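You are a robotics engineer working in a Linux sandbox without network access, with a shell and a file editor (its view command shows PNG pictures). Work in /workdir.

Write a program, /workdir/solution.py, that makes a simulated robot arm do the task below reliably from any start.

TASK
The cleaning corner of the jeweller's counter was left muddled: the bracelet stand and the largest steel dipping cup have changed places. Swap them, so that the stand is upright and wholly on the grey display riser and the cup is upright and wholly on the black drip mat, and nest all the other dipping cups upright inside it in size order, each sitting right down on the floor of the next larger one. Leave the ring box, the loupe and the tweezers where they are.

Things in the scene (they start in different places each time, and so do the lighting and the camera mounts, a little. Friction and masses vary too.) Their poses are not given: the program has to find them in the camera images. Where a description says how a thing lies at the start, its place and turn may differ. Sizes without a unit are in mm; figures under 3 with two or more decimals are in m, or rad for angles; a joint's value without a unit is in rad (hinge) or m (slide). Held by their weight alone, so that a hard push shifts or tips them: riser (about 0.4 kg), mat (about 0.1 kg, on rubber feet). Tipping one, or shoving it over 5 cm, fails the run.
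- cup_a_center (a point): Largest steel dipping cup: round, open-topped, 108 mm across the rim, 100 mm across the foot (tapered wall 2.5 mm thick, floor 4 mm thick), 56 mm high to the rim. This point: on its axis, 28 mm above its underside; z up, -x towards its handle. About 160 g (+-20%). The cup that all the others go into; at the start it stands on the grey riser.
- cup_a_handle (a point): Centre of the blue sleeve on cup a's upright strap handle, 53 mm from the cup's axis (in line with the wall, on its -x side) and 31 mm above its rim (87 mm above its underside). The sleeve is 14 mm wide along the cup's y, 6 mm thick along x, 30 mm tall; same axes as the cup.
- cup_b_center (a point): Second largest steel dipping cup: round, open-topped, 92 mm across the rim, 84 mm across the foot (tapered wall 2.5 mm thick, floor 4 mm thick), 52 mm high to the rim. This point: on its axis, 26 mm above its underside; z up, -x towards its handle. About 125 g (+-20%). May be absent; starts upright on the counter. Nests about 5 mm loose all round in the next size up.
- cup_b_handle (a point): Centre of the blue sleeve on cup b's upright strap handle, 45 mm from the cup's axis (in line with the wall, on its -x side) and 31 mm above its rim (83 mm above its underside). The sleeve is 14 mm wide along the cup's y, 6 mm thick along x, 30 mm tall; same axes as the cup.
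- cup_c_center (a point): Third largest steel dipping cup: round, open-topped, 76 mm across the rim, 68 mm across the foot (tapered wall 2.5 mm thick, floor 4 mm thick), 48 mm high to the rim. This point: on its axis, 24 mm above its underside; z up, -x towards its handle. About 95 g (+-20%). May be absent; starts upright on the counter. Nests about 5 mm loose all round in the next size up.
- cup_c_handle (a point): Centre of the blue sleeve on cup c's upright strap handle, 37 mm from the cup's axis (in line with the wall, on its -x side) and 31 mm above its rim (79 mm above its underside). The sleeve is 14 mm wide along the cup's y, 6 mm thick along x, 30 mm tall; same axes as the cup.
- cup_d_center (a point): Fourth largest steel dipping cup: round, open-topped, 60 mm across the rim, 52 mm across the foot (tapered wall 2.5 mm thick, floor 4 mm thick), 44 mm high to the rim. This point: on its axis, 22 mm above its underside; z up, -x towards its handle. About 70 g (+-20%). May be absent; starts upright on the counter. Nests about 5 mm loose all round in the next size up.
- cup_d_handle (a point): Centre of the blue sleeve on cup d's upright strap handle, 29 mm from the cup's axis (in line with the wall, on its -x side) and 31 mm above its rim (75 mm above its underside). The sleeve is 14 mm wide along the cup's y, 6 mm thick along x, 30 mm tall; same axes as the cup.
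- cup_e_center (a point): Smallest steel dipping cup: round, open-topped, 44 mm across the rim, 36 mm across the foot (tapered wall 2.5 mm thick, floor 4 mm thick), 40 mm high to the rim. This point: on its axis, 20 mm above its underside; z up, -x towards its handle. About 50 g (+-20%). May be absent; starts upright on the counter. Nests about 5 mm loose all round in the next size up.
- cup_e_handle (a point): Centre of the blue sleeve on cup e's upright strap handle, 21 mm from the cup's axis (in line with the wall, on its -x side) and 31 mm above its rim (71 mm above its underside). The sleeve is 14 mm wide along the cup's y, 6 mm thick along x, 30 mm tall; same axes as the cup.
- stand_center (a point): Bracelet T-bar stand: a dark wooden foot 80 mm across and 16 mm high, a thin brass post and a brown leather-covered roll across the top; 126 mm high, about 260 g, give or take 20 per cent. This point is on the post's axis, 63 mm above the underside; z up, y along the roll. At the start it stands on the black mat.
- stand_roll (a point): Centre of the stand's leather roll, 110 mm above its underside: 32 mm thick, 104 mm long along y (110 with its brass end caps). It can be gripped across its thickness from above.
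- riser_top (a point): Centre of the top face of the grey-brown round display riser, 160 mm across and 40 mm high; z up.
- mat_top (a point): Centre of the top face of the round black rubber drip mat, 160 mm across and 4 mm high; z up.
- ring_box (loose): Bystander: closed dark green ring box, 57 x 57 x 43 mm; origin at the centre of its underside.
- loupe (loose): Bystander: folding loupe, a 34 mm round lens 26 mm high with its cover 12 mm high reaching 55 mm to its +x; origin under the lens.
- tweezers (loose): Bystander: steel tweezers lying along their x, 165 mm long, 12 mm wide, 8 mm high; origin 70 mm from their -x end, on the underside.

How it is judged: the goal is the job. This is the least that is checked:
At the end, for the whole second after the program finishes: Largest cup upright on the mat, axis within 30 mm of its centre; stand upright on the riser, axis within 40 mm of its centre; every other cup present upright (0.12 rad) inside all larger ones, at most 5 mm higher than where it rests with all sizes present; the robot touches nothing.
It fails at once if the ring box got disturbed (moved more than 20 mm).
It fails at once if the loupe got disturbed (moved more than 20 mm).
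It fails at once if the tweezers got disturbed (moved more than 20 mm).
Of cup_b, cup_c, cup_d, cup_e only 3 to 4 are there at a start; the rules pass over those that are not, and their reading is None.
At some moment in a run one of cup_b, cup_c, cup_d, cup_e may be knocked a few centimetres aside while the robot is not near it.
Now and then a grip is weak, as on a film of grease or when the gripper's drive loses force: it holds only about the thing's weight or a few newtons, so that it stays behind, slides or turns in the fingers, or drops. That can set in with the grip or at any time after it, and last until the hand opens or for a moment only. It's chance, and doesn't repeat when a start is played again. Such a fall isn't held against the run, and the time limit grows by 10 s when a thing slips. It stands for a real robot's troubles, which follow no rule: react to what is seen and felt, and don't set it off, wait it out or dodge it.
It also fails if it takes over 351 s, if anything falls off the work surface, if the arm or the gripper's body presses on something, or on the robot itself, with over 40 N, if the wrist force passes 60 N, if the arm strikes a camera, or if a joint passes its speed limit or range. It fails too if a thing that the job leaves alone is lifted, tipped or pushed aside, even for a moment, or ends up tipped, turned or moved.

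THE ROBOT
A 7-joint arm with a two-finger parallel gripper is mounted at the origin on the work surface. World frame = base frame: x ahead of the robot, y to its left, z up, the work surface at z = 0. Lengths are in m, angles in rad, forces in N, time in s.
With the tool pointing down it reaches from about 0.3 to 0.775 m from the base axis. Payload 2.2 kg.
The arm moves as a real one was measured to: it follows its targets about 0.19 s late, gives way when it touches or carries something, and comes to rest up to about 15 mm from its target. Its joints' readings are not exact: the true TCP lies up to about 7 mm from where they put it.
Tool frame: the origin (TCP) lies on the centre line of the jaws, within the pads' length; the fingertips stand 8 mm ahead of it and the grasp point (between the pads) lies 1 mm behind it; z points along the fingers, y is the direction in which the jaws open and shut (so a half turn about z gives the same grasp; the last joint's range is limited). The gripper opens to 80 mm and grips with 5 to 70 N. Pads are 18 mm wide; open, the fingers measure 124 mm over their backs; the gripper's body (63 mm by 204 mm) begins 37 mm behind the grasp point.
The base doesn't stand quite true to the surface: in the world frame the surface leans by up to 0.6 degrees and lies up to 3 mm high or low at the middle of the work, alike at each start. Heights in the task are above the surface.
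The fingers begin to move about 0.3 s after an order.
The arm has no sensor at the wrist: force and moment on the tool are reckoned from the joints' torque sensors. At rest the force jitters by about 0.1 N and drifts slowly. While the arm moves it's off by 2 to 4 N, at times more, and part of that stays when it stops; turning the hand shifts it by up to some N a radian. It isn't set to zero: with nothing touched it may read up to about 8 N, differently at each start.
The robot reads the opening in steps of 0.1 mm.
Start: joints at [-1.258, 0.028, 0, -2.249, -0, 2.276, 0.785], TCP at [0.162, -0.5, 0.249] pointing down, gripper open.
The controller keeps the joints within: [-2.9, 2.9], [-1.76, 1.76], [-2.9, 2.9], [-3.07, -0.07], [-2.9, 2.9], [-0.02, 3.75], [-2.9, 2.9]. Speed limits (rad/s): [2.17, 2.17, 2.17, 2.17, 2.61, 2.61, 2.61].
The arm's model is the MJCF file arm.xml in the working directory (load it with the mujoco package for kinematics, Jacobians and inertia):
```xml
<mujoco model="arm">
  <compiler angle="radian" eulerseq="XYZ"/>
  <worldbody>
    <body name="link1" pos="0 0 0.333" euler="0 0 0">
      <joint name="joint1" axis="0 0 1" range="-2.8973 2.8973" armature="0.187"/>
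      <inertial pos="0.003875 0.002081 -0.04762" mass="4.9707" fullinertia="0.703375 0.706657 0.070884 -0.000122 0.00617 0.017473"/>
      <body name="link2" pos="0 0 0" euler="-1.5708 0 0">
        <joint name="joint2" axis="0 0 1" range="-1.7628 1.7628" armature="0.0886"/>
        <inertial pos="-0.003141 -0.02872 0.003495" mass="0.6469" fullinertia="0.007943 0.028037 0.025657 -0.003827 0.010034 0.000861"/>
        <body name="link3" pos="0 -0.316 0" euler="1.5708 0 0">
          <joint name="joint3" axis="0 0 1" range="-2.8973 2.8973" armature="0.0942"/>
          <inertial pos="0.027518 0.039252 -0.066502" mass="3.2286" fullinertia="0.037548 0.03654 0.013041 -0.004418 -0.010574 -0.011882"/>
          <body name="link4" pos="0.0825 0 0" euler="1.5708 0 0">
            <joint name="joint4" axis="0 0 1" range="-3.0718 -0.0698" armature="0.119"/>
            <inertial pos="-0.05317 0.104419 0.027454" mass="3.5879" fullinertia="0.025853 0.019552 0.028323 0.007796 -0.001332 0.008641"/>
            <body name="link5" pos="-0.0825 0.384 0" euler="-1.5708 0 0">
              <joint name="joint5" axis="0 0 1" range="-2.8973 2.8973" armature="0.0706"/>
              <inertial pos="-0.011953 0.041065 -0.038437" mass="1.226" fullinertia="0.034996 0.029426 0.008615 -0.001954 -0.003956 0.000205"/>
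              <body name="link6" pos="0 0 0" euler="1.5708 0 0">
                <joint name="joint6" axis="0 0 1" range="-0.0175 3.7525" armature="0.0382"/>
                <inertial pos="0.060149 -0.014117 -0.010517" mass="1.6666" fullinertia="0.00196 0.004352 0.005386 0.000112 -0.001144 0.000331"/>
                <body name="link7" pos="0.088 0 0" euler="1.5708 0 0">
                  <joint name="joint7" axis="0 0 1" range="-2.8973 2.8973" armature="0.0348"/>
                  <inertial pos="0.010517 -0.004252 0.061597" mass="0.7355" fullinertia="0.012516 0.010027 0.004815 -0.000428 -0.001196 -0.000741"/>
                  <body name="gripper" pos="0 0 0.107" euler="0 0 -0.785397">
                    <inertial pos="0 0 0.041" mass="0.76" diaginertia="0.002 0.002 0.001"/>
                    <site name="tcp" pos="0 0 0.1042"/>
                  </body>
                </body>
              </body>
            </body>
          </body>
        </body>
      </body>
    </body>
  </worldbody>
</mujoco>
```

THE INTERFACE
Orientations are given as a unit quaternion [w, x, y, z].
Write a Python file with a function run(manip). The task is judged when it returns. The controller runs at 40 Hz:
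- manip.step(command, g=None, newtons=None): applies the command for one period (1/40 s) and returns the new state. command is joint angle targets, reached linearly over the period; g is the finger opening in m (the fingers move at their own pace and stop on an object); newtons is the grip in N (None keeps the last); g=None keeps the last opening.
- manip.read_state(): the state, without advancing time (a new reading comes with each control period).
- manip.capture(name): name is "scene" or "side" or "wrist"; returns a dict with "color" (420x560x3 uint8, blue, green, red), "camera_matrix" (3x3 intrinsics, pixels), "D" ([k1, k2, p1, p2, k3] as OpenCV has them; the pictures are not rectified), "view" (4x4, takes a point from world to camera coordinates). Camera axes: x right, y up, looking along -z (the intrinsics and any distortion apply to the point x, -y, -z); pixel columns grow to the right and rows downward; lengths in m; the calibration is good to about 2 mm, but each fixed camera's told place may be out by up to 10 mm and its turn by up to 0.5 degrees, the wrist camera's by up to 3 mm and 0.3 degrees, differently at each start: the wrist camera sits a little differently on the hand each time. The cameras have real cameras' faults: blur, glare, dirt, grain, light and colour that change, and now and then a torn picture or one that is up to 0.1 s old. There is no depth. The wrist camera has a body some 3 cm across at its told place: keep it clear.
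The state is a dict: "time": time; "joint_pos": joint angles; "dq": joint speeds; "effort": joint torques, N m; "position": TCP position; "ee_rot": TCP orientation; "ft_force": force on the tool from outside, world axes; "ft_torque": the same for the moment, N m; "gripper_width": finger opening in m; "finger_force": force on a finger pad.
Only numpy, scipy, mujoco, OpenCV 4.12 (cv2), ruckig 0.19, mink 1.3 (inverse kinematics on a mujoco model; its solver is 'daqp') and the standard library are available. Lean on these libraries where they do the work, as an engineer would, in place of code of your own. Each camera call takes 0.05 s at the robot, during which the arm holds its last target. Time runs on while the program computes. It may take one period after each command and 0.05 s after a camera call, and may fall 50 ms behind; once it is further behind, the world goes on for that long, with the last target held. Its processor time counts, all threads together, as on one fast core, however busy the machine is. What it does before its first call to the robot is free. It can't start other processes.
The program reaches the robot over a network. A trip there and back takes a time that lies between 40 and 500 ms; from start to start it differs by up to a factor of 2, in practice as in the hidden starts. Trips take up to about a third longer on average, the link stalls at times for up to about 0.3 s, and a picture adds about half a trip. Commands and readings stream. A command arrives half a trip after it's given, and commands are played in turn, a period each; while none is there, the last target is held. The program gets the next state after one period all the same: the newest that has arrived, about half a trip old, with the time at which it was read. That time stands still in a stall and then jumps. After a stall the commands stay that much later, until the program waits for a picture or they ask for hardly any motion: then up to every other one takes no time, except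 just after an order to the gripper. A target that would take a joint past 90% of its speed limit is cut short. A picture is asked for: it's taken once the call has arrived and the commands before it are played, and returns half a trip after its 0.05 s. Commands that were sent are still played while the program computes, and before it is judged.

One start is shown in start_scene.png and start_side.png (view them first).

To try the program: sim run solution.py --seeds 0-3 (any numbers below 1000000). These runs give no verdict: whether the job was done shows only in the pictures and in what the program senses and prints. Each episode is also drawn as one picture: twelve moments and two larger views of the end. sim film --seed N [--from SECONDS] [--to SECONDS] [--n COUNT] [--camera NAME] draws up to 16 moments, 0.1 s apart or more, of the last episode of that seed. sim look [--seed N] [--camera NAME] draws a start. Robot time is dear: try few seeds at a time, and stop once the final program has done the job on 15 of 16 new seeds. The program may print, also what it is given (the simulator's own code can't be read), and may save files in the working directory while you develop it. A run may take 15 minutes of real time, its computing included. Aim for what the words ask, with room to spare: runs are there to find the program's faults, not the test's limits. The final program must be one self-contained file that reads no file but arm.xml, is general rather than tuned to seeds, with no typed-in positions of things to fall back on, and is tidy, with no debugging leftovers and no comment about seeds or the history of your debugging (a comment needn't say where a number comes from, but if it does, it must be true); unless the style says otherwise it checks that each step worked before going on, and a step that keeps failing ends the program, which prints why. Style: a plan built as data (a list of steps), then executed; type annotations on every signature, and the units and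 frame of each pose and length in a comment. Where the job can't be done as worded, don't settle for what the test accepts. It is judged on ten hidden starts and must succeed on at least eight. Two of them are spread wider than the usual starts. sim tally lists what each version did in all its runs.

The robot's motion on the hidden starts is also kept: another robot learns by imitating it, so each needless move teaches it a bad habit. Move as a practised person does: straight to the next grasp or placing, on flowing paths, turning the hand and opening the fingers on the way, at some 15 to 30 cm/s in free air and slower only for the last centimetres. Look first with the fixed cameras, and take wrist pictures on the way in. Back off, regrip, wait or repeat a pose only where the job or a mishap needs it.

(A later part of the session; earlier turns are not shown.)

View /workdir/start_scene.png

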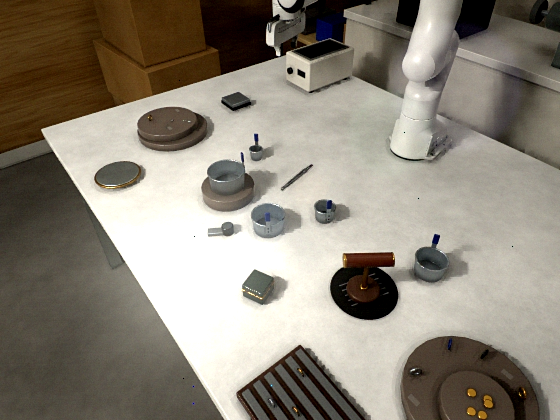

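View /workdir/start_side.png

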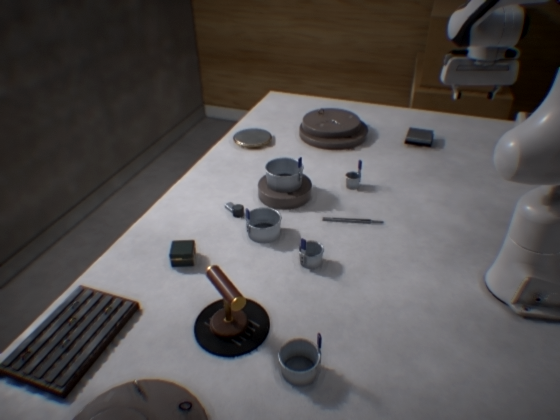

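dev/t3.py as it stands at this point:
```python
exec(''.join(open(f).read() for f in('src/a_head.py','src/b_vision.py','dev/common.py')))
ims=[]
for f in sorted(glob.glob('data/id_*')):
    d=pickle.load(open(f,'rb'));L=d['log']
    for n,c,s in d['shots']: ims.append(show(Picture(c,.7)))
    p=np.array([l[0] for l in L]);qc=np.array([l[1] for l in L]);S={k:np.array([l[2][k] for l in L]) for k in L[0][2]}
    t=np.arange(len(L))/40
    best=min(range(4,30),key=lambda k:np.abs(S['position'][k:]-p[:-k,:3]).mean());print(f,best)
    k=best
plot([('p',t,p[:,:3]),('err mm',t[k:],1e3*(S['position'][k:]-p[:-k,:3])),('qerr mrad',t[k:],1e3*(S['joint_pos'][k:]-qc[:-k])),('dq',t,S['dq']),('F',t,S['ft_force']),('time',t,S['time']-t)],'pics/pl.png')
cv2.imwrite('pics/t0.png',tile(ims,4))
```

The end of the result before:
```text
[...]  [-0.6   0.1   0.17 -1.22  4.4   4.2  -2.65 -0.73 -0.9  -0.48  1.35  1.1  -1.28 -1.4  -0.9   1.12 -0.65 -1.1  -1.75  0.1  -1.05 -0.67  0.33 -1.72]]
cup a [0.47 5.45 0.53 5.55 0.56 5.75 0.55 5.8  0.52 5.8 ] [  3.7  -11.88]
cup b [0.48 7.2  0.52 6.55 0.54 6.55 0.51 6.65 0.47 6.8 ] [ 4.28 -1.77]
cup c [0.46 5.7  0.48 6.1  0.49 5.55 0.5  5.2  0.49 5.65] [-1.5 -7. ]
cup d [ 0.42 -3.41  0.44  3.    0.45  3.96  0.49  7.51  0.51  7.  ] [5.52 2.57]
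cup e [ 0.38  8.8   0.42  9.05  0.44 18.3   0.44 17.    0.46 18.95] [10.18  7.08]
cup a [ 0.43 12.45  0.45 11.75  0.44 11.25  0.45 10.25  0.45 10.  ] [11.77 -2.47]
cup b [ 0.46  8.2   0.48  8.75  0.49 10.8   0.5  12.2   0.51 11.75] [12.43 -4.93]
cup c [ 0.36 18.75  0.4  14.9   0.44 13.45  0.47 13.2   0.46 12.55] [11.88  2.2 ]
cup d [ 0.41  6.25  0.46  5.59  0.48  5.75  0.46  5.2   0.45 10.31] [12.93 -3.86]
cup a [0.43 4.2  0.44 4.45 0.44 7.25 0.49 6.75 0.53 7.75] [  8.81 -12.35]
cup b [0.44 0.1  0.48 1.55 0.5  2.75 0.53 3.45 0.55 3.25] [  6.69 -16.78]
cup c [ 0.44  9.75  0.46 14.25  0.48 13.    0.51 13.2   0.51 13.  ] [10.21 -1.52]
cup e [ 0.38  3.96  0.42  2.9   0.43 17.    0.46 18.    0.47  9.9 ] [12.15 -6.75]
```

```bash
cd /workdir; cat > dev/t8.py <<'E'
s=open('dev/t7.py').read();exec(s[:s.index('def pads')])
# ortho-projection on the tool plane z=0, aligned by correlation, averaged
def ortho(f,w,sg,t):
    X,Y=np.meshgrid(np.arange(22,-14,-.1),np.arange(-14,22,.1),indexing='ij')
    pts=np.stack([X,sg*(Y+w*500),0*X],-1)/1e3+t
    px=f.project(pts);return cv2.remap(f.grey,px,None,cv2.INTER_LINEAR,borderMode=cv2.BORDER_REPLICATE)
def edge(g): 
    g=np.clip((g-g[120:220,140:200].mean())/(g[:30].mean()-g[120:220,140:200].mean()),0,.6);return g
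T=np.zeros((24,3))
for it in range(3):
    mean=[np.mean([edge(ortho(f,w,sg,t)) for (c,f,w),t in zip(P,T)],0) for sg in(-1,1)]
    for i,(c,f,w) in enumerate(P):
        T[i]=least_squares(lambda t:np.concatenate([(edge(ortho(f,w,sg,t/1e3))-m)[:260:3,:200:3].ravel() for sg,m in zip((-1,1),mean)]),T[i]*1e3+.01,diff_step=None,jac=lambda t:np.stack([np.concatenate([(edge(ortho(f,w,sg,(t+.2*e)/1e3))-edge(ortho(f,w,sg,(t-.2*e)/1e3)))[:260:3,:200:3].ravel()/.4 for sg in(-1,1)]) for e in np.eye(3)],1),max_nfev=6).x/1e3
    T-=T.mean(0)
print(T.T*1e3,T.std(0)*1e3);np.save('data/mount.npy',T)
im=[]
for m in mean:
    a=cv2.cvtColor(cv2.resize((m/.6*200+40).astype(np.uint8),None,fx=2.5,fy=2.5),8)
    for k in range(0,37,2):
        cv2.line(a,(0,k*25),(900,k*25),(0,120,0));cv2.line(a,(k*25,0),(k*25,900),(0,120,0));cv2.putText(a,str(22-k),(0,k*25),0,.5,(0,0,255));cv2.putText(a,str(k-14),(k*25,15),0,.5,(0,0,255))
    im.append(a)
cv2.imwrite('pics/t0.png',np.hstack(im))
E
python3 dev/t8.py
```

View /workdir/pics/t0.png

```text
[[-0.58 -1.86 -1.41  0.08  1.02  1.58  1.51  0.48 -0.16  0.94 -2.2  -1.34  1.54  0.63 -0.35  0.8  -0.42  1.52 -0.47 -0.71 -0.63  0.55 -0.93  0.43]
 [ 1.41 -2.27  0.75 -0.27  0.31  0.36  1.86 -0.88 -0.95  1.86 -2.09  1.21 -0.03  1.48  1.14 -2.34 -0.17 -0.94  1.16 -1.85 -0.4  -0.31  0.38  0.6 ]
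 [-1.52  1.75  0.32  0.36  2.41  3.12 -2.94  0.01 -0.01 -1.13  2.33  0.84 -1.08 -0.98 -0.7  -1.54 -1.34 -0.29 -2.06  1.28  0.88  1.15  1.64 -2.52]] [1.08 1.25 1.6 ]
```

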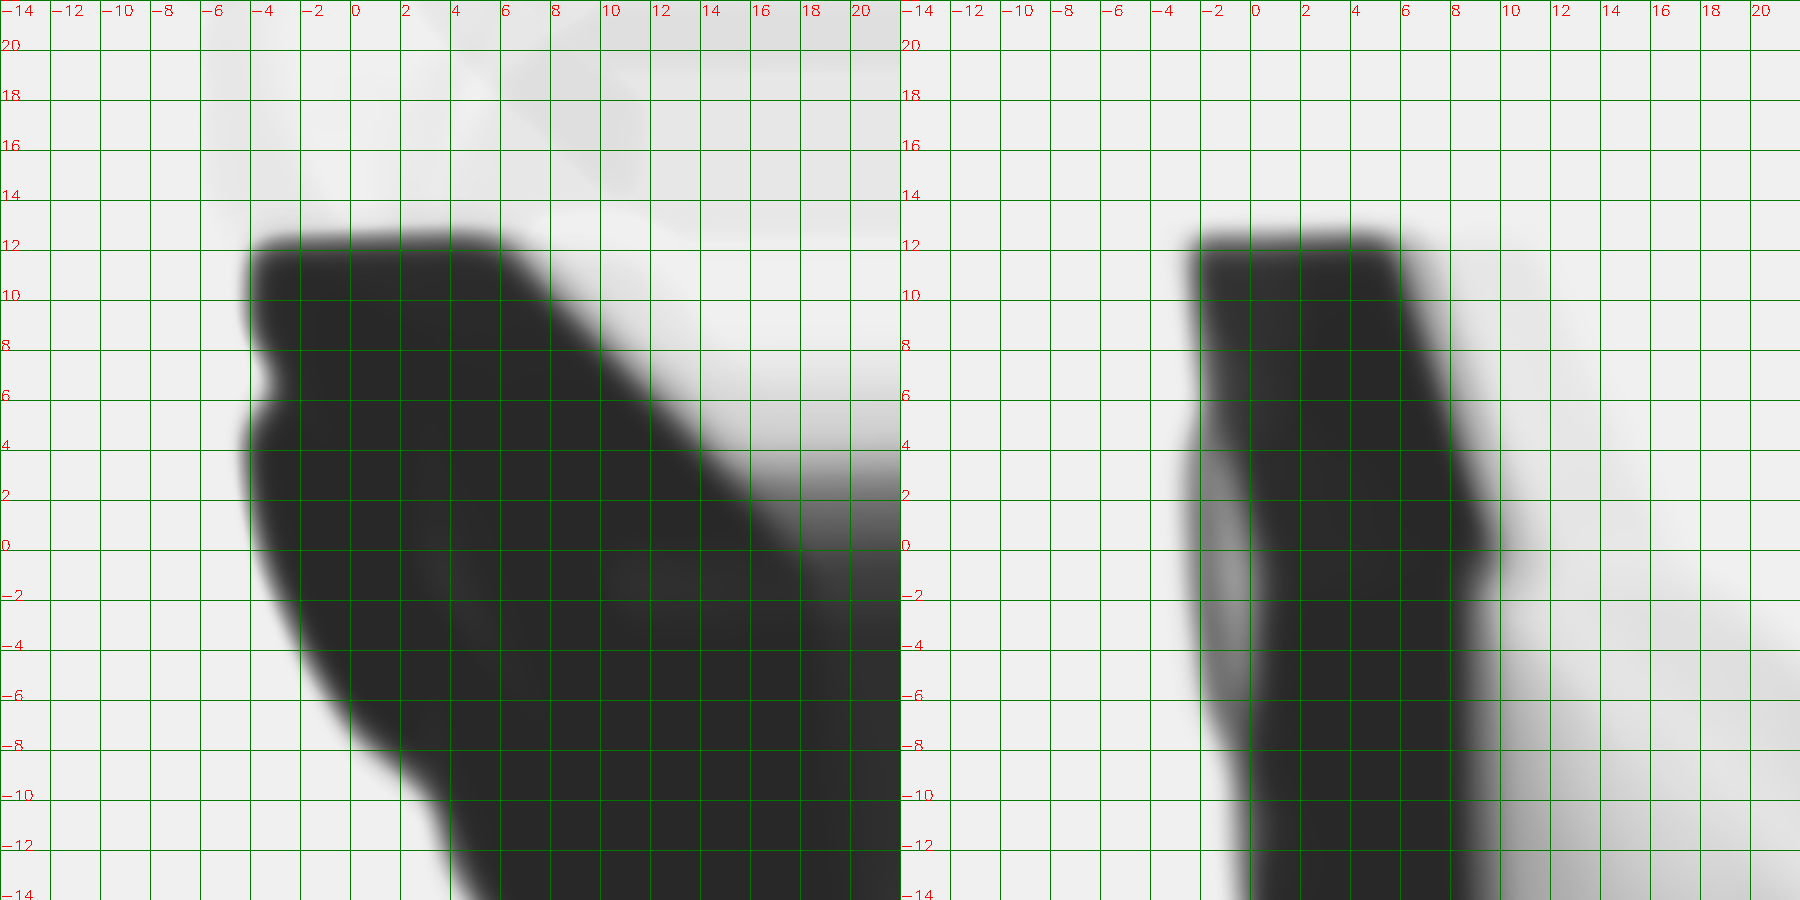

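```bash
cd /workdir; cat > src/d_wrist.py <<'E'


# ---------------------------------------------------------------- the wrist camera

# The open fingers' pads as the wrist camera sees them, traced on the tool's plane z = 0:
# mm along the tool's x, and mm outwards from the jaw's face. Keyed by the sign of the finger's y.
PAD_TRACES = {-1: ((-7, 0), (-1, -3.2), (4, -4.2), (8, -3.6), (12.2, -3.9), (12.4, 6), (2, 16)),
              1: ((0, 10), (12.4, 6.4), (12.4, -2.3), (6, -1.7), (1, -2.5), (-6, -1.9), (-12, -0.3))}
BEAD = (-0.0025, 0.001)   # inner and outer edge of a cup's rolled rim, m from the rim's radius
CORNERS = np.array(list(itertools.product((-1, 1), repeat=3)))


def pads_outline(opening: float) -> Outline:
    def outline(eye: Array) -> list[Stroke]:
        strokes = []
        for side, trace in PAD_TRACES.items():
            points = np.array([(x / 1000, side * (opening / 2 + y / 1000), 0.0) for x, y in trace])
            points = np.concatenate([np.linspace(a, b, 3, endpoint=False) for a, b in itertools.pairwise(points)])
            strokes.append(Stroke(np.tile(points, (len(eye), 1, 1)), 1.0, 1.0))
        return strokes
    return outline


def rim_outline(shape: Shape, count: int = 48) -> Outline:
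    def outline(eye: Array) -> list[Stroke]:
        inner, outer = (arc(shape.rim + edge, shape.height, 0 * eye[:, 0], 2 * np.pi, count) for edge in BEAD)
        return [Stroke(inner, 1.0, 1.0), Stroke(outer)]
    return outline


def depth_outline(shape: Shape, count: int = 32) -> Outline:
    """What shows how far down a cup goes: its foot, and the edge of its floor seen through the mouth."""
    def outline(eye: Array) -> list[Stroke]:
        floor = arc(shape.foot - CUP_WALL, CUP_FLOOR, 0 * eye[:, 0], 2 * np.pi, count)
        share = (shape.height - CUP_FLOOR) / np.maximum(eye[:, None, 2:] - CUP_FLOOR, 1e-3)
        at_mouth = np.linalg.norm((floor + share * (eye[:, None] - floor))[:, 1:, :2], axis=-1)
        wall = drum(eye, shape.foot, 0.0, shape.rim, shape.height, count // 3)[2:]
        return [Stroke(floor, 0.6 * (at_mouth < shape.rim - 0.004))] + [Stroke(s.points, 0.6 * s.weight) for s in wall]
    return outline


def hull_points(shape: Shape) -> list[Array]:
    """Convex parts of a thing as point sets, m, own frame."""
    ring = np.array([(np.cos(a), np.sin(a), 0.0) for a in np.linspace(0, 2 * np.pi, 24, endpoint=False)])
    body = np.concatenate([ring * shape.foot, ring * (shape.rim + BEAD[1]) + (0, 0, shape.height)])
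    if shape is STAND:
        roll = ring[:, [0, 2, 1]] * ROLL_RADIUS + STAND.grip
        return [body, np.concatenate([roll + (0, ROLL_HALF, 0), roll - (0, ROLL_HALF, 0)])]
    if shape.is_cup:
        return [body, CORNERS * (SLEEVE + (0, 0, 0.008)) + shape.grip - (0, 0, 0.008)]
    return [body]


def calibrate_wrist(shot: dict[str, Any], hand: Pose, opening: float) -> tuple[Pose, Pose]:
    """The wrist camera's told and true poses in the tool frame, from a picture of the open fingers at rest."""
    told = np.linalg.inv(shot["view"] @ hand)
    coarse, fine = (Picture(shot | {"view": np.linalg.inv(told)}, blur) for blur in (3.0, 1.5))
    outline = pads_outline(opening)
    shifts = variants(np.eye(4), moves(x=0.001, y=0.001, z=0.001), (4, 4, 4))
    shift, merit = climb(lambda poses: fine.match(outline, poses), shifts[coarse.match(outline, shifts).argmax()],
                         moves(x=0.0005, y=0.0005, z=0.0005))
    return told, np.linalg.inv(shift) @ told if merit > 0.45 else told


class WristView:
    """A wrist picture; it measures poses of things whose poses are roughly known."""

    def __init__(self, shot: dict[str, Any], mounts: tuple[Pose, Pose], opening: float) -> None:
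        told, true = mounts
        self.hand = np.linalg.inv(told @ shot["view"])   # tool pose when the picture was taken
        self.coarse, self.fine = (Picture(shot | {"view": np.linalg.inv(self.hand @ true)}, blur) for blur in (2.8, 1.1))
        for side in (-1, 1):
            tip = CORNERS * (0.009, 0.007, 0.009) + (0, side * (opening / 2 + 0.006), -0.003)
            shank = CORNERS * (0.011, 0.012, 0.012) + (0, side * (opening / 2 + 0.016), -0.03)
            self.hide(apply(self.hand, tip))
            self.hide(apply(self.hand, np.concatenate([tip[tip[:, 2] < 0], shank])))

    def hide(self, points: Array) -> None:
        self.coarse.hide(points)
        self.fine.hide(points)

    def hide_thing(self, shape: Shape, pose: Pose) -> None:
        for part in hull_points(shape):
            self.hide(apply(pose, part))

    def sight_line(self, pose: Pose, point: Any, rise: float) -> Array:
        """The twist (1, 6) that moves a point of the thing along its line of sight, up by `rise`."""
        ray = apply(pose, point) - self.fine.eye()
        return np.concatenate([ray * rise / ray[2], np.zeros(3)])[None]

    def score(self, shape: Shape, fine: bool) -> Score:
        """How well a cup or the stand fits the picture."""
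        picture = self.fine if fine else self.coarse
        if shape is STAND:
            roll, foot = roll_outline(24 if fine else 12), body_outline(STAND)
            return lambda poses: 0.8 * picture.match(roll, poses) + 0.2 * picture.match(foot, poses, 1.0)
        if fine:
            outline = joined(rim_outline(shape), depth_outline(shape))
            return lambda poses: picture.match(outline, poses)
        outline = joined(lambda eye: [Stroke(arc(shape.rim - 0.002, shape.height, 0 * eye[:, 0], 2 * np.pi, 24))],
                         depth_outline(shape, 16))
        return lambda poses: picture.match(outline, poses)

    def handle_score(self, shape: Shape) -> Score:
        return lambda poses: self.coarse.match(sleeve_outline(shape, 8), poses) + 0.6 * self.fine.blueness(shape, poses)

    def standing(self, shape: Shape, guess: Pose, radius: float) -> tuple[Pose, float]:
        """Pose and merit of an upright cup or stand within the radius of the guess."""
        rough, exact = self.score(shape, False), self.score(shape, True)
        seen = shape.grip if shape is STAND else (0.0, 0.0, shape.height)

        def score(poses: Pose) -> Array:
            return exact(poses) - 0.03 * ((poses[:, 2, 3] - guess[2, 3]) / 0.006) ** 2

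        turns = 3 if shape is STAND else 0
        poses = variants(guess, moves(x=0.0025, y=0.0025, rz=0.08), (radius / 0.0025, radius / 0.0025, turns))
        fits = []
        for pose in peaks(poses, rough(poses), 0.005, 4):
            steps = np.concatenate([moves(x=0.001, y=0.001), self.sight_line(pose, seen, 0.003), moves(rz=0.025)])
            poses = variants(pose, steps, (3, 3, 2, min(turns, 2)))
            fits.append(climb(score, poses[score(poses).argmax()], steps[:3 + bool(turns)] / 2))
        pose, merit = max(fits, key=lambda fit: fit[1])
        if shape.is_cup:
            handle = self.handle_score(shape)
            poses = variants(pose, moves(rz=0.03), (105,))
            pose, evidence = climb(handle, poses[handle(poses).argmax()], moves(rz=0.012), 1)
            DBG('handle',evidence)
            merit *= evidence > 0.2
        return pose, merit

    def held(self, shape: Shape, guess: Pose) -> tuple[Pose, float]:
        """Pose and merit of a thing in the fingers, which may have slid and swung there."""
        to_tool = np.kron(np.eye(2), self.hand[:3, :3].T)   # twists along the tool's axes
        pivot = apply(np.linalg.inv(guess), self.hand[:3, 3])
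        rough, exact = self.score(shape, False), self.score(shape, True)

        def strain(poses: Pose) -> Array:
            shift = poses[:, :3, :3] @ pivot + poses[:, :3, 3] - self.hand[:3, 3]
            turn = Rotation.from_matrix(poses[:, :3, :3] @ guess[:3, :3].T).as_rotvec()
            twists = np.concatenate([shift, turn], 1) @ to_tool.T
            return 0.02 * np.log1p((twists / (0.002, 0.001, 0.003, 0.03, 0.03, 0.03)) ** 2).sum(1)

        def score(poses: Pose) -> Array:
            return exact(poses) - strain(poses)

        steps = moves(x=0.001, y=0.0005, z=0.001, rx=0.01, ry=0.01) @ to_tool
        fits = [climb(score, guess, steps, 6, pivot)]
        if fits[0][1] < HELD_MERIT:
            slid = nudged(guess, moves(z=0.009) @ to_tool)[0]
            poses = variants(slid, moves(x=0.003, z=0.003, rx=0.05, ry=0.04) @ to_tool, (2, 4, 6, 10), pivot)
            starts = peaks(poses, rough(poses) - strain(poses), 0.005, 4)
            fits += [climb(score, pose, 1.5 * steps, 6, pivot) for pose in starts]
        pose = max(fits, key=lambda fit: fit[1])[0]
        return pose, float(exact(pose[None])[0])

    def support(self, shape: Shape, guess: Pose) -> tuple[Pose, float]:
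        """Pose and merit of the mat or the riser."""
        outline = body_outline(shape, 36)
        steps = np.concatenate([moves(x=0.002, y=0.002), self.sight_line(guess, (0, 0, shape.height), 0.003)])
        poses = variants(guess, steps, (12, 12, 2))
        return climb(lambda poses: self.fine.match(outline, poses, 0.5),
                     poses[self.coarse.match(outline, poses, 0.5).argmax()], steps / 2)

    def nest(self, cups: dict[Shape, Pose]) -> dict[Shape, tuple[Pose, float]]:
        """Poses and merits of nested cups, from their rims."""
        shifts = lattice((0.010, 0.010, 0, 0, 0, 0), [0.001] * 6)
        merits = np.mean([self.fine.match(rim_outline(shape), nudged(pose, shifts), 0.3) for shape, pose in cups.items()], 0)
        common = shifts[(merits - 0.1 * (shifts ** 2).sum(1) / 0.01 ** 2).argmax()]
        fits = {}
        for shape, guess in cups.items():
            guess, outline = nudged(guess, common[None])[0], rim_outline(shape, 72)

            def score(poses: Pose) -> Array:
                strayed = np.linalg.norm(poses[:, :3, 3] - guess[:3, 3], axis=1)
                return self.fine.match(outline, poses, 0.3) - 0.05 * (strayed / 0.004) ** 2

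            poses = variants(guess, moves(x=0.0007, y=0.0007), (8, 8))
            fits[shape] = climb(score, poses[score(poses).argmax()], moves(x=0.0003, y=0.0003), 1)
        return fits


HELD_MERIT=0.35
E
cat > src/e_arm.py <<'E'


# ---------------------------------------------------------------- the arm

# A "hand" is a tool pose as six numbers: the TCP's x, y, z (m, world), then yaw, pitch and roll
# (rad, about the world's z and the turned y and x). Zero pitch and roll point the fingers down.
PERIOD = 1 / 40
FLIP = np.diag([1.0, -1.0, -1.0, 1.0])
WRIST_RANGE = 2.8   # rad, of the last joint, less a margin
# The arm's drive as fitted to its recorded motion: springs (N m/rad at the joints; N/m and N m/rad
# at the flange), dry friction (N m, and its share of the load) and uncompensated weight (N).
JOINT_SPRINGS = np.diag([60.0, 45.0, 97.0, 45.0, 82.0, 50.0, 33.0])
FLANGE_SPRINGS = np.diag([750.0] * 3 + [35.0] * 3)
FRICTION, LOAD_FRICTION, SAG = 0.9 * np.array([1.42, 1.75, 1.64, 1.21, 2.09, 1.41, 0.95]), 0.012, 4.5

Guard = Callable[[], None]   # raises StepFailed to break off a motion


def hand_pose(hand: Array) -> Pose:
    pose = np.eye(4)
    pose[:3, :3], pose[:3, 3] = Rotation.from_euler("ZYX", hand[3:]).as_matrix(), hand[:3]
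    return pose @ FLIP


def wrist_angle(hand: Array) -> Array:
    """The last joint's angle for downward hands (..., 6)."""
    return np.arctan2(hand[..., 1], hand[..., 0]) + np.pi / 4 - hand[..., 3]


def hand_of(pose: Pose) -> Array:
    """The hand for a tool pose, with its yaw in the last joint's range."""
    hand = np.concatenate([pose[:3, 3], Rotation.from_matrix((pose @ FLIP)[:3, :3]).as_euler("ZYX")])
    hand[3] += wrist_angle(hand) - wrap(wrist_angle(hand))
    return hand


def ramp(length: float, speed: float, speed_up: float = 0.9, slow_down: float = 0.7) -> Array:
    """Progress, 0 to 1, at each period of a jerk-limited motion from rest to rest."""
    if length < 1e-5:
        return np.ones(1)
    task, trajectory = ruckig.InputParameter(1), ruckig.Trajectory(1)
    task.current_position, task.target_position = [0.0], [length]
    task.max_velocity, task.max_jerk = [speed], [4.0]
    task.max_acceleration, task.min_acceleration = [speed_up], [-slow_down]
    ruckig.Ruckig(1).calculate(task, trajectory)
    times = np.arange(PERIOD, trajectory.duration + PERIOD, PERIOD)
    return np.array([trajectory.at_time(min(t, trajectory.duration))[0][0] for t in times]) / length


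def plan_path(start: Array, goal: Array, floor: Callable[[Array], Array], landing: float | None = None) -> Array:
    """Hands, one a period, of a flowing path: a rise, a traverse and a descent that overlap as far as
    `floor` (the lowest safe TCP height for hands) allows. `landing` is the speed of a careful descent, m/s."""
    across = (goal - start) * (1, 1, 0, 1, 1, 1)
    distance = np.linalg.norm(across[:2])
    turn = max(np.linalg.norm(across[3:]), abs(wrist_angle(goal) - wrist_angle(start)))
    length = max(distance, 0.18 * turn)
    progress = np.concatenate([[0.0], ramp(length, 0.27)])
    track = start + progress[:, None] * across
    radii = np.linalg.norm(track[:, :2], axis=1)
    if radii.min() < min(REACH[0], radii[0], radii[-1]):   # bow out round the base
        track[:, :2] *= (1 + (REACH[0] - radii.min()) * np.sin(np.pi * progress) / radii)[:, None]
    lowest = floor(track)
    leaving, arriving = progress * length < 0.001, (1 - progress) * length < 0.001
    top = max(start[2], goal[2], lowest[~leaving & ~arriving].max(initial=0.0))
    rise = start[2] + (top - start[2]) * ramp(top - start[2], 0.25)
    profile = ramp(top - goal[2], 0.25) if landing is None else ramp(top - goal[2], landing, 0.7, 0.15)
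    fall = (top - goal[2]) * profile
    lowest = np.where(leaving | arriving, -np.inf, lowest - 1e-6)

    def blend(traverse_at: int, descend_at: int) -> tuple[Array, bool]:
        ticks = np.arange(max(len(rise), traverse_at + len(track), descend_at + len(fall)))
        index = np.clip(ticks - traverse_at, 0, len(track) - 1)
        path = track[index]
        path[:, 2] = rise[np.minimum(ticks, len(rise) - 1)]
        path[descend_at:, 2] -= fall[np.minimum(ticks[descend_at:] - descend_at, len(fall) - 1)]
        return path, bool((path[:, 2] >= lowest[index]).all())

    late = len(rise) + len(track)
    traverse_at = next((n for n in range(len(rise)) if blend(n, late)[1]), len(rise))
    earliest = max(0, traverse_at + len(track) - len(fall))
    return blend(traverse_at, next((n for n in range(earliest, late) if blend(traverse_at, n)[1]), late))[0]


class Arm:
    """Streams hands to the robot, making up for its friction and sag."""

    def __init__(self, manip: Any) -> None:
        self.manip = manip
        self.model = mujoco.MjModel.from_xml_path("arm.xml")
        self.solver = mink.Configuration(self.model)
        self.reach_task = mink.FrameTask("tcp", "site", position_cost=1.0, orientation_cost=1.0)
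        self.posture_task = mink.PostureTask(self.model, cost=[0, 0, 0.05, 0, 0, 0, 0])
        self.posture_task.set_target(np.zeros(7))
        self.limits = [mink.ConfigurationLimit(self.model)]
        self.state = manip.read_state()
        self.solver.update(self.state["joint_pos"])
        self.hand = hand_of(self.measured())   # where the tool is meant to be now
        self.opening, self.grip, self.payload = 0.08, 40.0, 0.0   # m, N, N
        self.sliding = np.zeros(7)   # the way each joint last moved, -1 to 1
        self.lead = np.zeros(7)      # of the joints' targets over their wanted angles, rad
        self.trim = np.zeros(6)      # learnt twist, world axes, that takes out the remaining error
        self.trimming = True
        self.sent: deque[Array] = deque([np.concatenate([self.hand, self.trim])] * 32, maxlen=32)

    def measured(self) -> Pose:
        """The tool's pose by the newest joint readings."""
        pose = np.eye(4)
        pose[:3, :3] = Rotation.from_quat(self.state["ee_rot"], scalar_first=True).as_matrix()
        pose[:3, 3] = self.state["position"]
        return pose

    def send(self, hand: Array) -> None:
        """Commands one period."""
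        before = self.solver.q
        self.reach_task.set_target(mink.SE3.from_matrix(hand_pose(hand)))
        for _ in range(2):
            step = mink.solve_ik(self.solver, [self.reach_task, self.posture_task], 1.0, "daqp", 1e-5, limits=self.limits)
            self.solver.integrate_inplace(step, 1.0)
        joints, data = self.solver.q, self.solver.data
        tcp, flange, load = np.zeros((6, 7)), np.zeros((6, 7)), np.zeros(7)
        mujoco.mj_jacSite(self.model, data, tcp[:3], tcp[3:], self.model.site("tcp").id)
        mujoco.mj_jacBody(self.model, data, flange[:3], flange[3:], self.model.body("gripper").id)
        mujoco.mj_rne(self.model, data, 0, load)
        self.sliding = np.clip(self.sliding + (joints - before) / 0.0007, -1, 1)
        torque = self.sliding * (FRICTION + LOAD_FRICTION * np.abs(load)) + tcp[2] * (SAG + self.payload)
        lead = np.linalg.solve(JOINT_SPRINGS + flange.T @ FLANGE_SPRINGS @ flange, torque)
        self.lead += 0.35 * (lead + np.linalg.lstsq(tcp, self.trim, rcond=0.02)[0] - self.lead)
        last_time = self.state["time"]
        self.state = self.manip.step(joints + self.lead, self.opening, self.grip)
        self.hand = hand
        self.sent.append(np.concatenate([hand, self.trim]))
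        if self.trimming and self.state["time"] > last_time:
            self.learn_trim()

    def learn_trim(self) -> None:
        """Compares the tool with the nearest of the hands sent a link's delay ago; the slower it moves,
        the more is learnt."""
        past, now = np.array(self.sent)[:-9], self.measured()
        scale = np.array([1, 1, 1, 0.1, 0.1, 0.1])
        nearest = len(past) - 1 - np.linalg.norm((past[::-1, :6] - hand_of(now)) * scale, axis=1).argmin()
        wanted = hand_pose(past[nearest, :6])
        error = np.concatenate([wanted[:3, 3] - now[:3, 3], Rotation.from_matrix(wanted[:3, :3] @ now[:3, :3].T).as_rotvec()])
        rate = 0.08 / (1 + (np.abs(self.state["dq"]).max() / 0.25) ** 4)
        self.trim = np.clip(self.trim + rate * (past[nearest, 6:] + error - self.trim), -TRIM_LIMIT, TRIM_LIMIT)

    def follow(self, path: Array, guard: Guard | None = None, events: dict[int, Callable[[], None]] | None = None) -> None:
        """Plays a path. Events are keyed by their index in it. If the guard objects, brakes and passes that on."""
        for index, hand in enumerate(path):
            if events and index in events:
                events[index]()
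            self.send(hand)
            try:
                if guard:
                    guard()
            except StepFailed:
                for place in index + np.cumsum(np.linspace(0.8, 0.1, 6)):
                    self.send(np.array([np.interp(place, np.arange(len(path)), column) for column in path.T]))
                raise

    def hold(self, seconds: float, until: Callable[[], bool] = lambda: False) -> bool:
        """Stays put for so long, or until the condition holds; says whether it came to hold."""
        for _ in range(round(seconds / PERIOD)):
            self.send(self.hand)
            if until():
                return True
        return False

    def capture(self, camera: str) -> dict[str, Any]:
        shot = self.manip.capture(camera)
        self.state = self.manip.read_state()
        self.sent.extend([self.sent[-1]] * 12)
        return shot


TRIM_LIMIT = np.repeat((0.008, 0.03), 3)   # m, rad
E
cat > src/f_job.py <<'E'


# ---------------------------------------------------------------- the job

WEIGHTS = dict(zip(CUPS + (STAND,), (1.6, 1.2, 0.9, 0.7, 0.5, 2.6)))   # N
MARGIN = 0.02         # m, kept from things on the way
LOW_THINGS = 0.045    # m, the height of the tallest thing that is left alone
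ATTEMPTS = 4


@dataclass(frozen=True)
class Step:
    """Put a thing on the mat or the riser, into a cup, or (onto is None) on a free spot of the counter."""
    thing: Shape
    onto: Shape | None

    def __str__(self) -> str:
        return f"{self.thing.name} to the {self.onto.name if self.onto else 'counter'}"


def make_plan(things: Iterable[Shape]) -> list[Step]:
    """The stand waits on the counter until last, where it is not in the hand's way."""
    cups = [cup for cup in CUPS if cup in things]
    nesting = [Step(inner, outer) for outer, inner in itertools.pairwise(cups)]
    return [Step(STAND, None), Step(cups[0], MAT), *nesting, Step(STAND, RISER)]


def grasps(shape: Shape, pose: Pose, higher: float = 0.0) -> list[Array]:
    """The two hands, half a turn apart, that grip a thing across its sleeve or roll."""
    spot = np.add(shape.grip, (0, 0, higher - 0.003))
    return [hand_of(pose @ upright(spot, yaw) @ FLIP) for yaw in (np.pi / 2, -np.pi / 2)]


def raised(hand: Array, z: float) -> Array:
    return np.concatenate([hand[:2], [z], hand[3:]])


class Job:
    """Carries out steps and keeps track of where the things are."""

    def __init__(self, manip: Any) -> None:
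        self.survey = Survey()
        self.arm = Arm(manip)
        self.mounts = calibrate_wrist(self.arm.capture("wrist"), self.arm.measured(), self.arm.state["gripper_width"])
        self.poses: dict[Shape, Pose] = {}   # of everything but what is held
        self.nested: list[Shape] = []        # the cups that are in place, largest first
        self.load: Shape | None = None
        self.in_hand = np.eye(4)             # the load's pose in the tool frame

    # ---- seeing

    def take_survey(self) -> None:
        self.survey.load([self.arm.capture(camera) for camera in FIXED_CAMERAS])

    def find_things(self) -> None:
        self.take_survey()
        self.poses = find_things(self.survey)

    def look(self) -> WristView:
        """A wrist picture, taken as the arm catches up with its last target."""
        self.arm.hold(0.15)
        return WristView(self.arm.capture("wrist"), self.mounts, self.arm.state["gripper_width"])

    # ---- free space

    def floor(self, hands: Array, fingers: bool = True) -> Array:
        """The lowest TCP height at which each hand, with its load, clears everything."""
        discs = [((0.0, y), 0.045, -0.038) for y in (-0.07, 0.0, 0.07)]   # tool x, y; radius; reach below the TCP
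        discs.append((self.mounts[0][:2, 3], 0.03, -0.06))
        if fingers:
            discs.append(((0.0, 0.0), 0.04, 0.008))
        if self.load:
            points = apply(self.in_hand, np.concatenate(hull_points(self.load)))
            discs.append((self.in_hand[:2, 3], max(self.load.rim, ROLL_HALF * (self.load is STAND)), points[:, 2].max()))
        cos, sin = np.cos(hands[:, 3]), np.sin(hands[:, 3])
        lowest = np.zeros(len(hands))
        for (x, y), radius, below in discs:
            centres = hands[:, :2] + np.stack([cos * x + sin * y, sin * x - cos * y], 1)
            top = np.full(len(hands), LOW_THINGS)
            for shape, pose in self.poses.items():
                may_be_knocked = shape.is_cup and shape not in self.nested
                reach = radius + max(shape.rim, ROLL_HALF * (shape is STAND)) + MARGIN + 0.04 * may_be_knocked
                near = np.linalg.norm(centres - pose[:2, 3], axis=1) < reach
                top[near] = np.maximum(top[near], pose[2, 3] + shape.top)
            lowest = np.maximum(lowest, top + below + MARGIN)
        return lowest

    def free_spot(self, via: Sequence[Pose]) -> Array:
        """The clear place on the counter, m, world, that is the least detour between the poses."""
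        def distance(pose: Pose) -> Array:
            return np.linalg.norm(CELLS[:, :2] - pose[:2, 3], axis=1)

        crowding = sum(np.maximum(0, 0.19 + shape.rim * shape.is_cup + 0.04 * (shape is MAT) - distance(pose))
                       for shape, pose in self.poses.items())
        cost = sum(map(distance, via)) + 15 * crowding
        usable = (self.survey.clearance() > 0.075) & (CELL_RADII > 0.35) & (CELL_RADII < 0.7) & (CELLS[:, 0] > 0.15)
        if not usable.any():
            raise StepFailed("there is no free spot on the counter")
        return CELLS[np.where(usable, cost, np.inf).argmin()] + (0, 0, self.poses[MAT][2, 3])

    def finger_room(self, hands: Array) -> Array:
        """How far the opened fingers stay from the nested cups' handles at each hand, m."""
        room = np.full(len(hands), 1.0)
        cos, sin = np.cos(hands[:, 3:4]), np.sin(hands[:, 3:4])
        for cup in self.nested:
            dx, dy = np.moveaxis(apply(self.poses[cup], CORNERS * SLEEVE + cup.grip)[:, :2] - hands[:, None, :2], -1, 0)
            outside = np.maximum(np.abs(cos * dx + sin * dy) - 0.0105, np.abs(sin * dx - cos * dy) - 0.028)
            room = np.minimum(room, outside.min(1))
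        return room

    # ---- guards

    def check_grip(self) -> None:
        if self.load and self.arm.state["gripper_width"] < self.load.thickness * 0.55:
            name, self.load, self.arm.payload = self.load.name, None, 0.0
            raise StepFailed(f"the {name} slipped out of the fingers")

    def contact_guard(self) -> Guard:
        """A guard for a descent: it objects when the hand is pushed up."""
        lifts: list[float] = []

        def guard() -> None:
            self.check_grip()
            lifts.append(self.arm.state["ft_force"][2])
            if len(lifts) > 12 and min(lifts[-3:]) - np.median(lifts[:-6]) > 10.0:
                raise StepFailed("the hand met something on its way down")
        return guard

    # ---- moving things

    def travel(self, goal: Array, opening: float | None = None) -> None:
        """Goes to the goal, or as near above it as is safe, setting the fingers once they are clear."""
        path = plan_path(self.arm.hand, raised(goal, max(goal[2], self.floor(goal[None])[0])), self.floor)
        clear = int(np.argmax(path[:, 2] >= self.floor(path) - 0.01))
        self.arm.trimming = True
        self.arm.follow(path, self.check_grip, {clear: lambda: setattr(self.arm, "opening", opening or self.arm.opening)})

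    def descend(self, goal: Array, speed: float, opening: float | None = None) -> None:
        """Goes down to the goal; the fingers are ordered early, so that they start as it arrives."""
        path = plan_path(self.arm.hand, goal, lambda hands: np.minimum(self.floor(hands), self.arm.hand[2]), speed)
        events = {len(path) - 4: lambda: setattr(self.arm, "opening", self.arm.opening if opening is None else opening),
                  len(path) - 1: lambda: setattr(self.arm, "trimming", False)}
        self.arm.follow(path, self.contact_guard(), events)

    def easiest(self, hands: Sequence[Array], spare: float) -> Array:
        """The hand that takes the least turn, of those that leave the last joint `spare` rad."""
        return min(hands, key=lambda hand: abs(wrist_angle(hand) - wrist_angle(self.arm.hand))
                   + 100 * max(0.0, abs(wrist_angle(hand)) + spare - WRIST_RANGE))

    def pick(self, shape: Shape) -> None:
        hand = self.easiest(grasps(shape, self.poses[shape]), 0.3)
        self.travel(raised(hand, hand[2] + 0.08), shape.thickness + 0.03)
        view = self.look()
        pose, merit = view.standing(shape, self.poses[shape], 0.02)
        if merit < 0.3 and shape.is_cup:
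            pose, merit = view.standing(shape, self.poses[shape], 0.08)
        DBG('pick',view,shape,pose,merit,self.poses[shape])
        if merit < 0.25:
            raise StepFailed(f"the {shape.name} is not where it was seen")
        self.poses[shape] = pose
        view.hide_thing(shape, pose)
        for support in (MAT, RISER):
            if gap(pose, self.poses[support]) < 0.05:
                found, merit = view.support(support, self.poses[support])
                DBG('support',view,support,found,merit,self.poses[support])
                if merit > 0.25:
                    self.poses[support] = found
        hand = self.easiest(grasps(shape, pose), 0.0)
        hand[2] += np.clip(self.floor(hand[None], fingers=False)[0] - 0.008 - hand[2], 0.0, 0.009)
        self.descend(hand, 0.15, 0.0)
        self.arm.hold(2.0, lambda: self.arm.state["finger_force"] > 0.5 * self.arm.grip
                      or self.arm.state["gripper_width"] < 0.001)
        if abs(self.arm.state["gripper_width"] - shape.thickness) > 0.003:
            raise StepFailed(f"the fingers did not close on the {shape.name}")
        self.in_hand = np.linalg.inv(self.arm.measured()) @ self.poses.pop(shape)
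        side = np.sign(self.in_hand[1, 0])
        spot = apply(self.in_hand, shape.grip) * (1, 0, 1)   # the jaws centre and square it
        self.in_hand = FLIP @ upright(apply(FLIP, spot), -side * np.pi / 2) @ upright(np.negative(shape.grip))
        self.load, self.arm.payload = shape, WEIGHTS[shape]

    def seat(self, onto: Shape) -> Array:
        """Where a thing's underside belongs on a support or in a cup, m, world."""
        return apply(self.poses[onto], (0.0007, 0, CUP_FLOOR) if onto.is_cup else (0, 0, onto.height))

    def placing_hand(self, seat: Array, nesting: bool, view_yaw: float | None = None) -> tuple[Array, float]:
        """The hand that stands the load on the seat, and the load's yaw: turned least, clear of other handles."""
        yaws = np.linspace(-np.pi, np.pi, 90, endpoint=False) if view_yaw is None else view_yaw + np.linspace(-0.3, 0.3, 13)
        hands = np.array([hand_of(pose) for pose in upright(seat, yaws) @ np.linalg.inv(self.in_hand)])
        wrist = wrist_angle(hands)
        cost = np.abs(wrist - wrist_angle(self.arm.hand)) + 100 * np.maximum(0, np.abs(wrist) - WRIST_RANGE + 0.1)
        if nesting:
            cost += 500 * np.maximum(0, (0.012 if view_yaw is None else 0.008) - self.finger_room(hands))
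        return hands[cost.argmin()], yaws[cost.argmin()]

    def place(self, step: Step, origin: Pose) -> None:
        shape, nesting = step.thing, bool(step.onto and step.onto.is_cup)
        seat = self.seat(step.onto) if step.onto else self.free_spot([origin, self.poses[RISER]])
        hand, yaw = self.placing_hand(seat, nesting)
        self.travel(raised(hand, hand[2] + 0.05))
        view = self.look()
        self.check_grip()
        pose, merit = view.held(shape, view.hand @ self.in_hand)
        DBG('held',view,shape,pose,merit,view.hand @ self.in_hand)
        if merit > 0.2:
            self.in_hand = np.linalg.inv(view.hand) @ pose
        view.hide_thing(shape, pose)
        if nesting:
            for cup, (pose, merit) in view.nest({cup: self.poses[cup] for cup in self.nested}).items():
                DBG('nest',view,cup,pose,merit,self.poses[cup])
                if merit > 0.15:
                    self.poses[cup] = pose
            seat = self.seat(step.onto)
        hand, yaw = self.placing_hand(seat, nesting, yaw)
        self.descend(raised(hand, hand[2] - 0.004), 0.09)
        self.arm.hold(1.0, lambda: self.arm.state["position"][2] < hand[2] + 0.005)
        self.check_grip()
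        if self.arm.state["position"][2] > hand[2] + 0.01:
            raise StepFailed(f"the {shape.name} does not go right down")
        self.arm.opening, self.arm.payload, self.load = shape.thickness + (0.016 if shape.is_cup else 0.03), 0.0, None
        self.arm.hold(0.2)
        pose = self.arm.measured() @ self.in_hand
        DBG('set',pose[:3,3]-seat,tilt_of(pose))
        self.poses[shape] = upright((pose[0, 3], pose[1, 3], seat[2]), yaw_of(pose))
        self.arm.hold(1.5, lambda: self.arm.state["gripper_width"] > shape.thickness + 0.003)
        if shape.is_cup and step.onto:
            self.nested.append(shape)

    def carry_out(self, step: Step) -> None:
        origin = self.poses[step.thing]
        self.pick(step.thing)
        self.place(step, origin)


def run(manip: Any) -> None:
    job = Job(manip)
    try:
        job.find_things()
        for step in make_plan(job.poses):
            job.carry_out(step)
        job.travel(raised(job.arm.hand, job.arm.hand[2] + 0.08))
        job.look()
    except StepFailed as failure:
        print(f"Stopped: {failure}.")
        job.arm.hold(1)
E
sed -i '/DBG(mat,riser/d;/DBG2(/d' src/c_survey.py
cat > dev/hook.py <<'E'

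import os
REC=dict(log=[],shots=[],ev=[]);_M=[None];IMS=[]
def DBG(kind,*a):
    t=_M[0].read_state()['time']
    if a and isinstance(a[0],WristView):
        v,sh,p,m,g=a;H=v.hand
        d=H[:3,:3].T@(p[:3,3]-g[:3,3])*1e3;r=H[:3,:3].T@Rotation.from_matrix(p[:3,:3]@g[:3,:3].T).as_rotvec()
        print(f'{t:.1f} #{len(REC["shots"])-1} {kind} {sh.name} m{m:.2f} d({d[0]:.1f},{d[1]:.1f},{d[2]:.1f}) r({r[0]:.3f},{r[1]:.3f},{r[2]:.3f}) z{p[2,3]*1e3:.1f}')
        REC['ev'].append((kind,len(REC['shots'])-1,sh.name,p,m,g))
    else: print(f'{t:.1f}',kind,*[np.round(x,4) if isinstance(x,(float,np.ndarray,np.floating)) else x for x in a])
class Tap:
    def __init__(s,m): s.m=m
    def read_state(s): return s.m.read_state()
    def capture(s,n):
        c=s.m.capture(n);REC['shots'].append((n,c,s.m.read_state(),len(REC['log'])));return c
    def step(s,q,g=None,n=None):
        if FAULT: g,n=FAULT(g,n)
        st=s.m.step(q,g,n);REC['log'].append((q.copy(),g,st));return st
FAULT=None;JOB=[None]
_send=Arm.send
def send(self,hand):
    _send(self,hand);REC['log'][-1]+=(hand.copy(),self.trim.copy())
Arm.send=send
_init=Job.__init__
def init(self,m): JOB[0]=self;_init(self,m);REC['mounts']=self.mounts
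Job.__init__=init
_run=run
def run(m):
    _M[0]=m;np.set_printoptions(suppress=True,linewidth=150)
    try: _run(Tap(m))
    finally:
        tag=int(abs([s for s in REC['shots'] if s[0]=='scene'][0][1]['view'][0,3])*1e7);print('TAG',tag)
        for n in ('scene','side'): REC['shots'].append((n,m.capture(n),m.read_state(),len(REC['log'])))
        pickle.dump(REC,open(f'data/r_{tag}.pkl','wb'))
E
cat > dev/go.sh <<'E'
#!/bin/bash
# usage: go.sh seeds [extra hook]
cd /workdir; cat src/*.py dev/common.py dev/hook.py $2 > dev/trial.py
sim run dev/trial.py --seeds $1 > data/last.log 2>&1
python3 - <<'P'
import re,os
t=open('/workdir/data/last.log').read()
for b in re.split(r'(?m)^(?=seed \d+:)',t):
    a=re.match(r'seed (\d+):',b);g=re.search(r'TAG (\d+)',b)
    if a and g and os.path.exists(f'/workdir/data/r_{g[1]}.pkl'): os.rename(f'/workdir/data/r_{g[1]}.pkl',f'/workdir/data/run{a[1]}.pkl')
    if a: open(f'/workdir/data/run{a[1]}.log','w').write(b)
P
cat data/last.log
E
chmod +x dev/go.sh; time dev/go.sh 0,1
```

```text
seed 0: ran (18.25 s, 1.14 s of it while the program computed)
  peaks (forces smoothed over 0.04 s; joint_speed as a share of its limit): {'wrist_N': 3.67, 'joint_speed': 0.41}
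  printed:
    5.0 #3 pick stand m0.48 d(-3.3,11.1,1.5) r(0.000,0.000,0.031) z2.5
    5.1 #3 support mat m0.89 d(9.8,13.8,-3.9) r(0.000,0.000,0.000) z3.8
    10.6 #4 held stand m0.27 d(5.2,-1.4,3.1) r(-0.007,-0.009,-0.000) z61.0
    12.4 set [-0.0024 -0.0012 -0.0019] 0.0024
    15.0 handle 0.16
    15.1 handle 0.16
    15.1 #5 pick cup a m0.00 d(-1.4,14.9,-2.1) r(-0.008,-0.005,1.560) z42.2
    Stopped: the cup a is not where it was seen.
    TAG 4297777
seed 1: ran (65.63 s, 1.8 s of it while the program computed)
  peaks (forces smoothed over 0.04 s; joint_speed as a share of its limit): {'wrist_N': 6.29, 'joint_speed': 0.53}
  printed:
    6.5 #3 pick stand m0.45 d(-1.3,2.4,-2.7) r(-0.000,0.000,-0.010) z6.7
    6.6 #3 support mat m0.82 d(3.4,4.4,-10.0) r(0.000,0.000,0.000) z10.0
    12.3 #4 held stand m0.33 d(12.4,0.6,-4.6) r(-0.014,0.114,0.002) z64.8
    14.2 set [-0.0018 -0.0001 -0.0017] 0.0051
    17.7 handle 0.7357
    17.7 #5 pick cup a m0.44 d(11.4,-1.5,-5.1) r(-0.000,0.000,0.060) z45.2
    17.8 #5 support riser m0.67 d(5.2,-2.3,-3.0) r(0.000,0.000,0.000) z3.0
    23.2 #6 held cup a m0.33 d(-0.9,-1.3,-0.5) r(0.014,0.012,-0.000) z59.2
    24.8 set [ 0.0015 -0.0022  0.0021] 0.0025
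    27.5 handle 0.7031
    27.5 #7 pick cup b m0.43 d(1.1,-8.9,-7.7) r(-0.000,-0.000,0.042) z7.7
    31.9 #8 held cup b m0.47 d(-2.5,-2.2,-1.7) r(0.013,-0.020,0.000) z134.9
    31.9 #8 nest cup a m0.50 d(3.8,-1.6,0.0) r(0.000,0.000,0.000) z14.0
    34.1 set [ 0.002  -0.0012  0.0025] 0.004
    38.3 handle 0.7896
    38.3 #9 pick cup c m0.46 d(6.2,-5.5,-3.4) r(0.000,0.000,-0.012) z3.4
    44.1 #10 held cup c m0.48 d(-1.3,-2.4,-1.4) r(0.029,-0.006,-0.000) z135.3
    44.1 #10 nest cup a m0.52 d(-0.9,-1.1,0.0) r(0.000,0.000,0.000) z14.0
    44.1 #10 nest cup b m0.36 d(-0.1,-1.2,0.0) r(0.000,0.000,0.000) z18.0
    46.4 set [ 0.002  -0.      0.0028] 0.004
    49.4 handle 0.1179
    49.5 handle 0.8783
    49.5 #11 pick cup d m0.46 d(-32.0,-56.3,-3.5) r(-0.000,0.000,-0.150) z3.5
    54.3 #12 held cup d m0.46 d(-0.4,-0.7,-1.3) r(0.001,-0.004,-0.000) z135.8
    54.3 #12 nest cup a m0.58 d(-0.8,-1.7,-0.0) r(0.000,0.000,0.000) z14.0
    54.3 #12 nest cup b m0.57 d(-0.1,-0.7,-0.0) r(0.000,0.000,0.000) z18.0
    54.3 #12 nest cup c m0.47 d(0.4,0.1,0.0) r(0.000,0.000,0.000) z22.0
    56.3 set [ 0.0014 -0.0014 -0.0011] 0.0014
    59.3 handle 0.7863
    59.3 #13 pick cup e m0.35 d(3.2,-11.1,-4.6) r(0.000,-0.000,0.072) z4.6
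    Stopped: the cup e slipped out of the fingers.
    TAG 4271093
seed 0 drawn, picture: /workdir/pics/film_31_0.png
seed 1 drawn, picture: /workdir/pics/film_31_1.png
2 run

real	3m55.869s
user	0m0.226s
sys	0m0.029s
```

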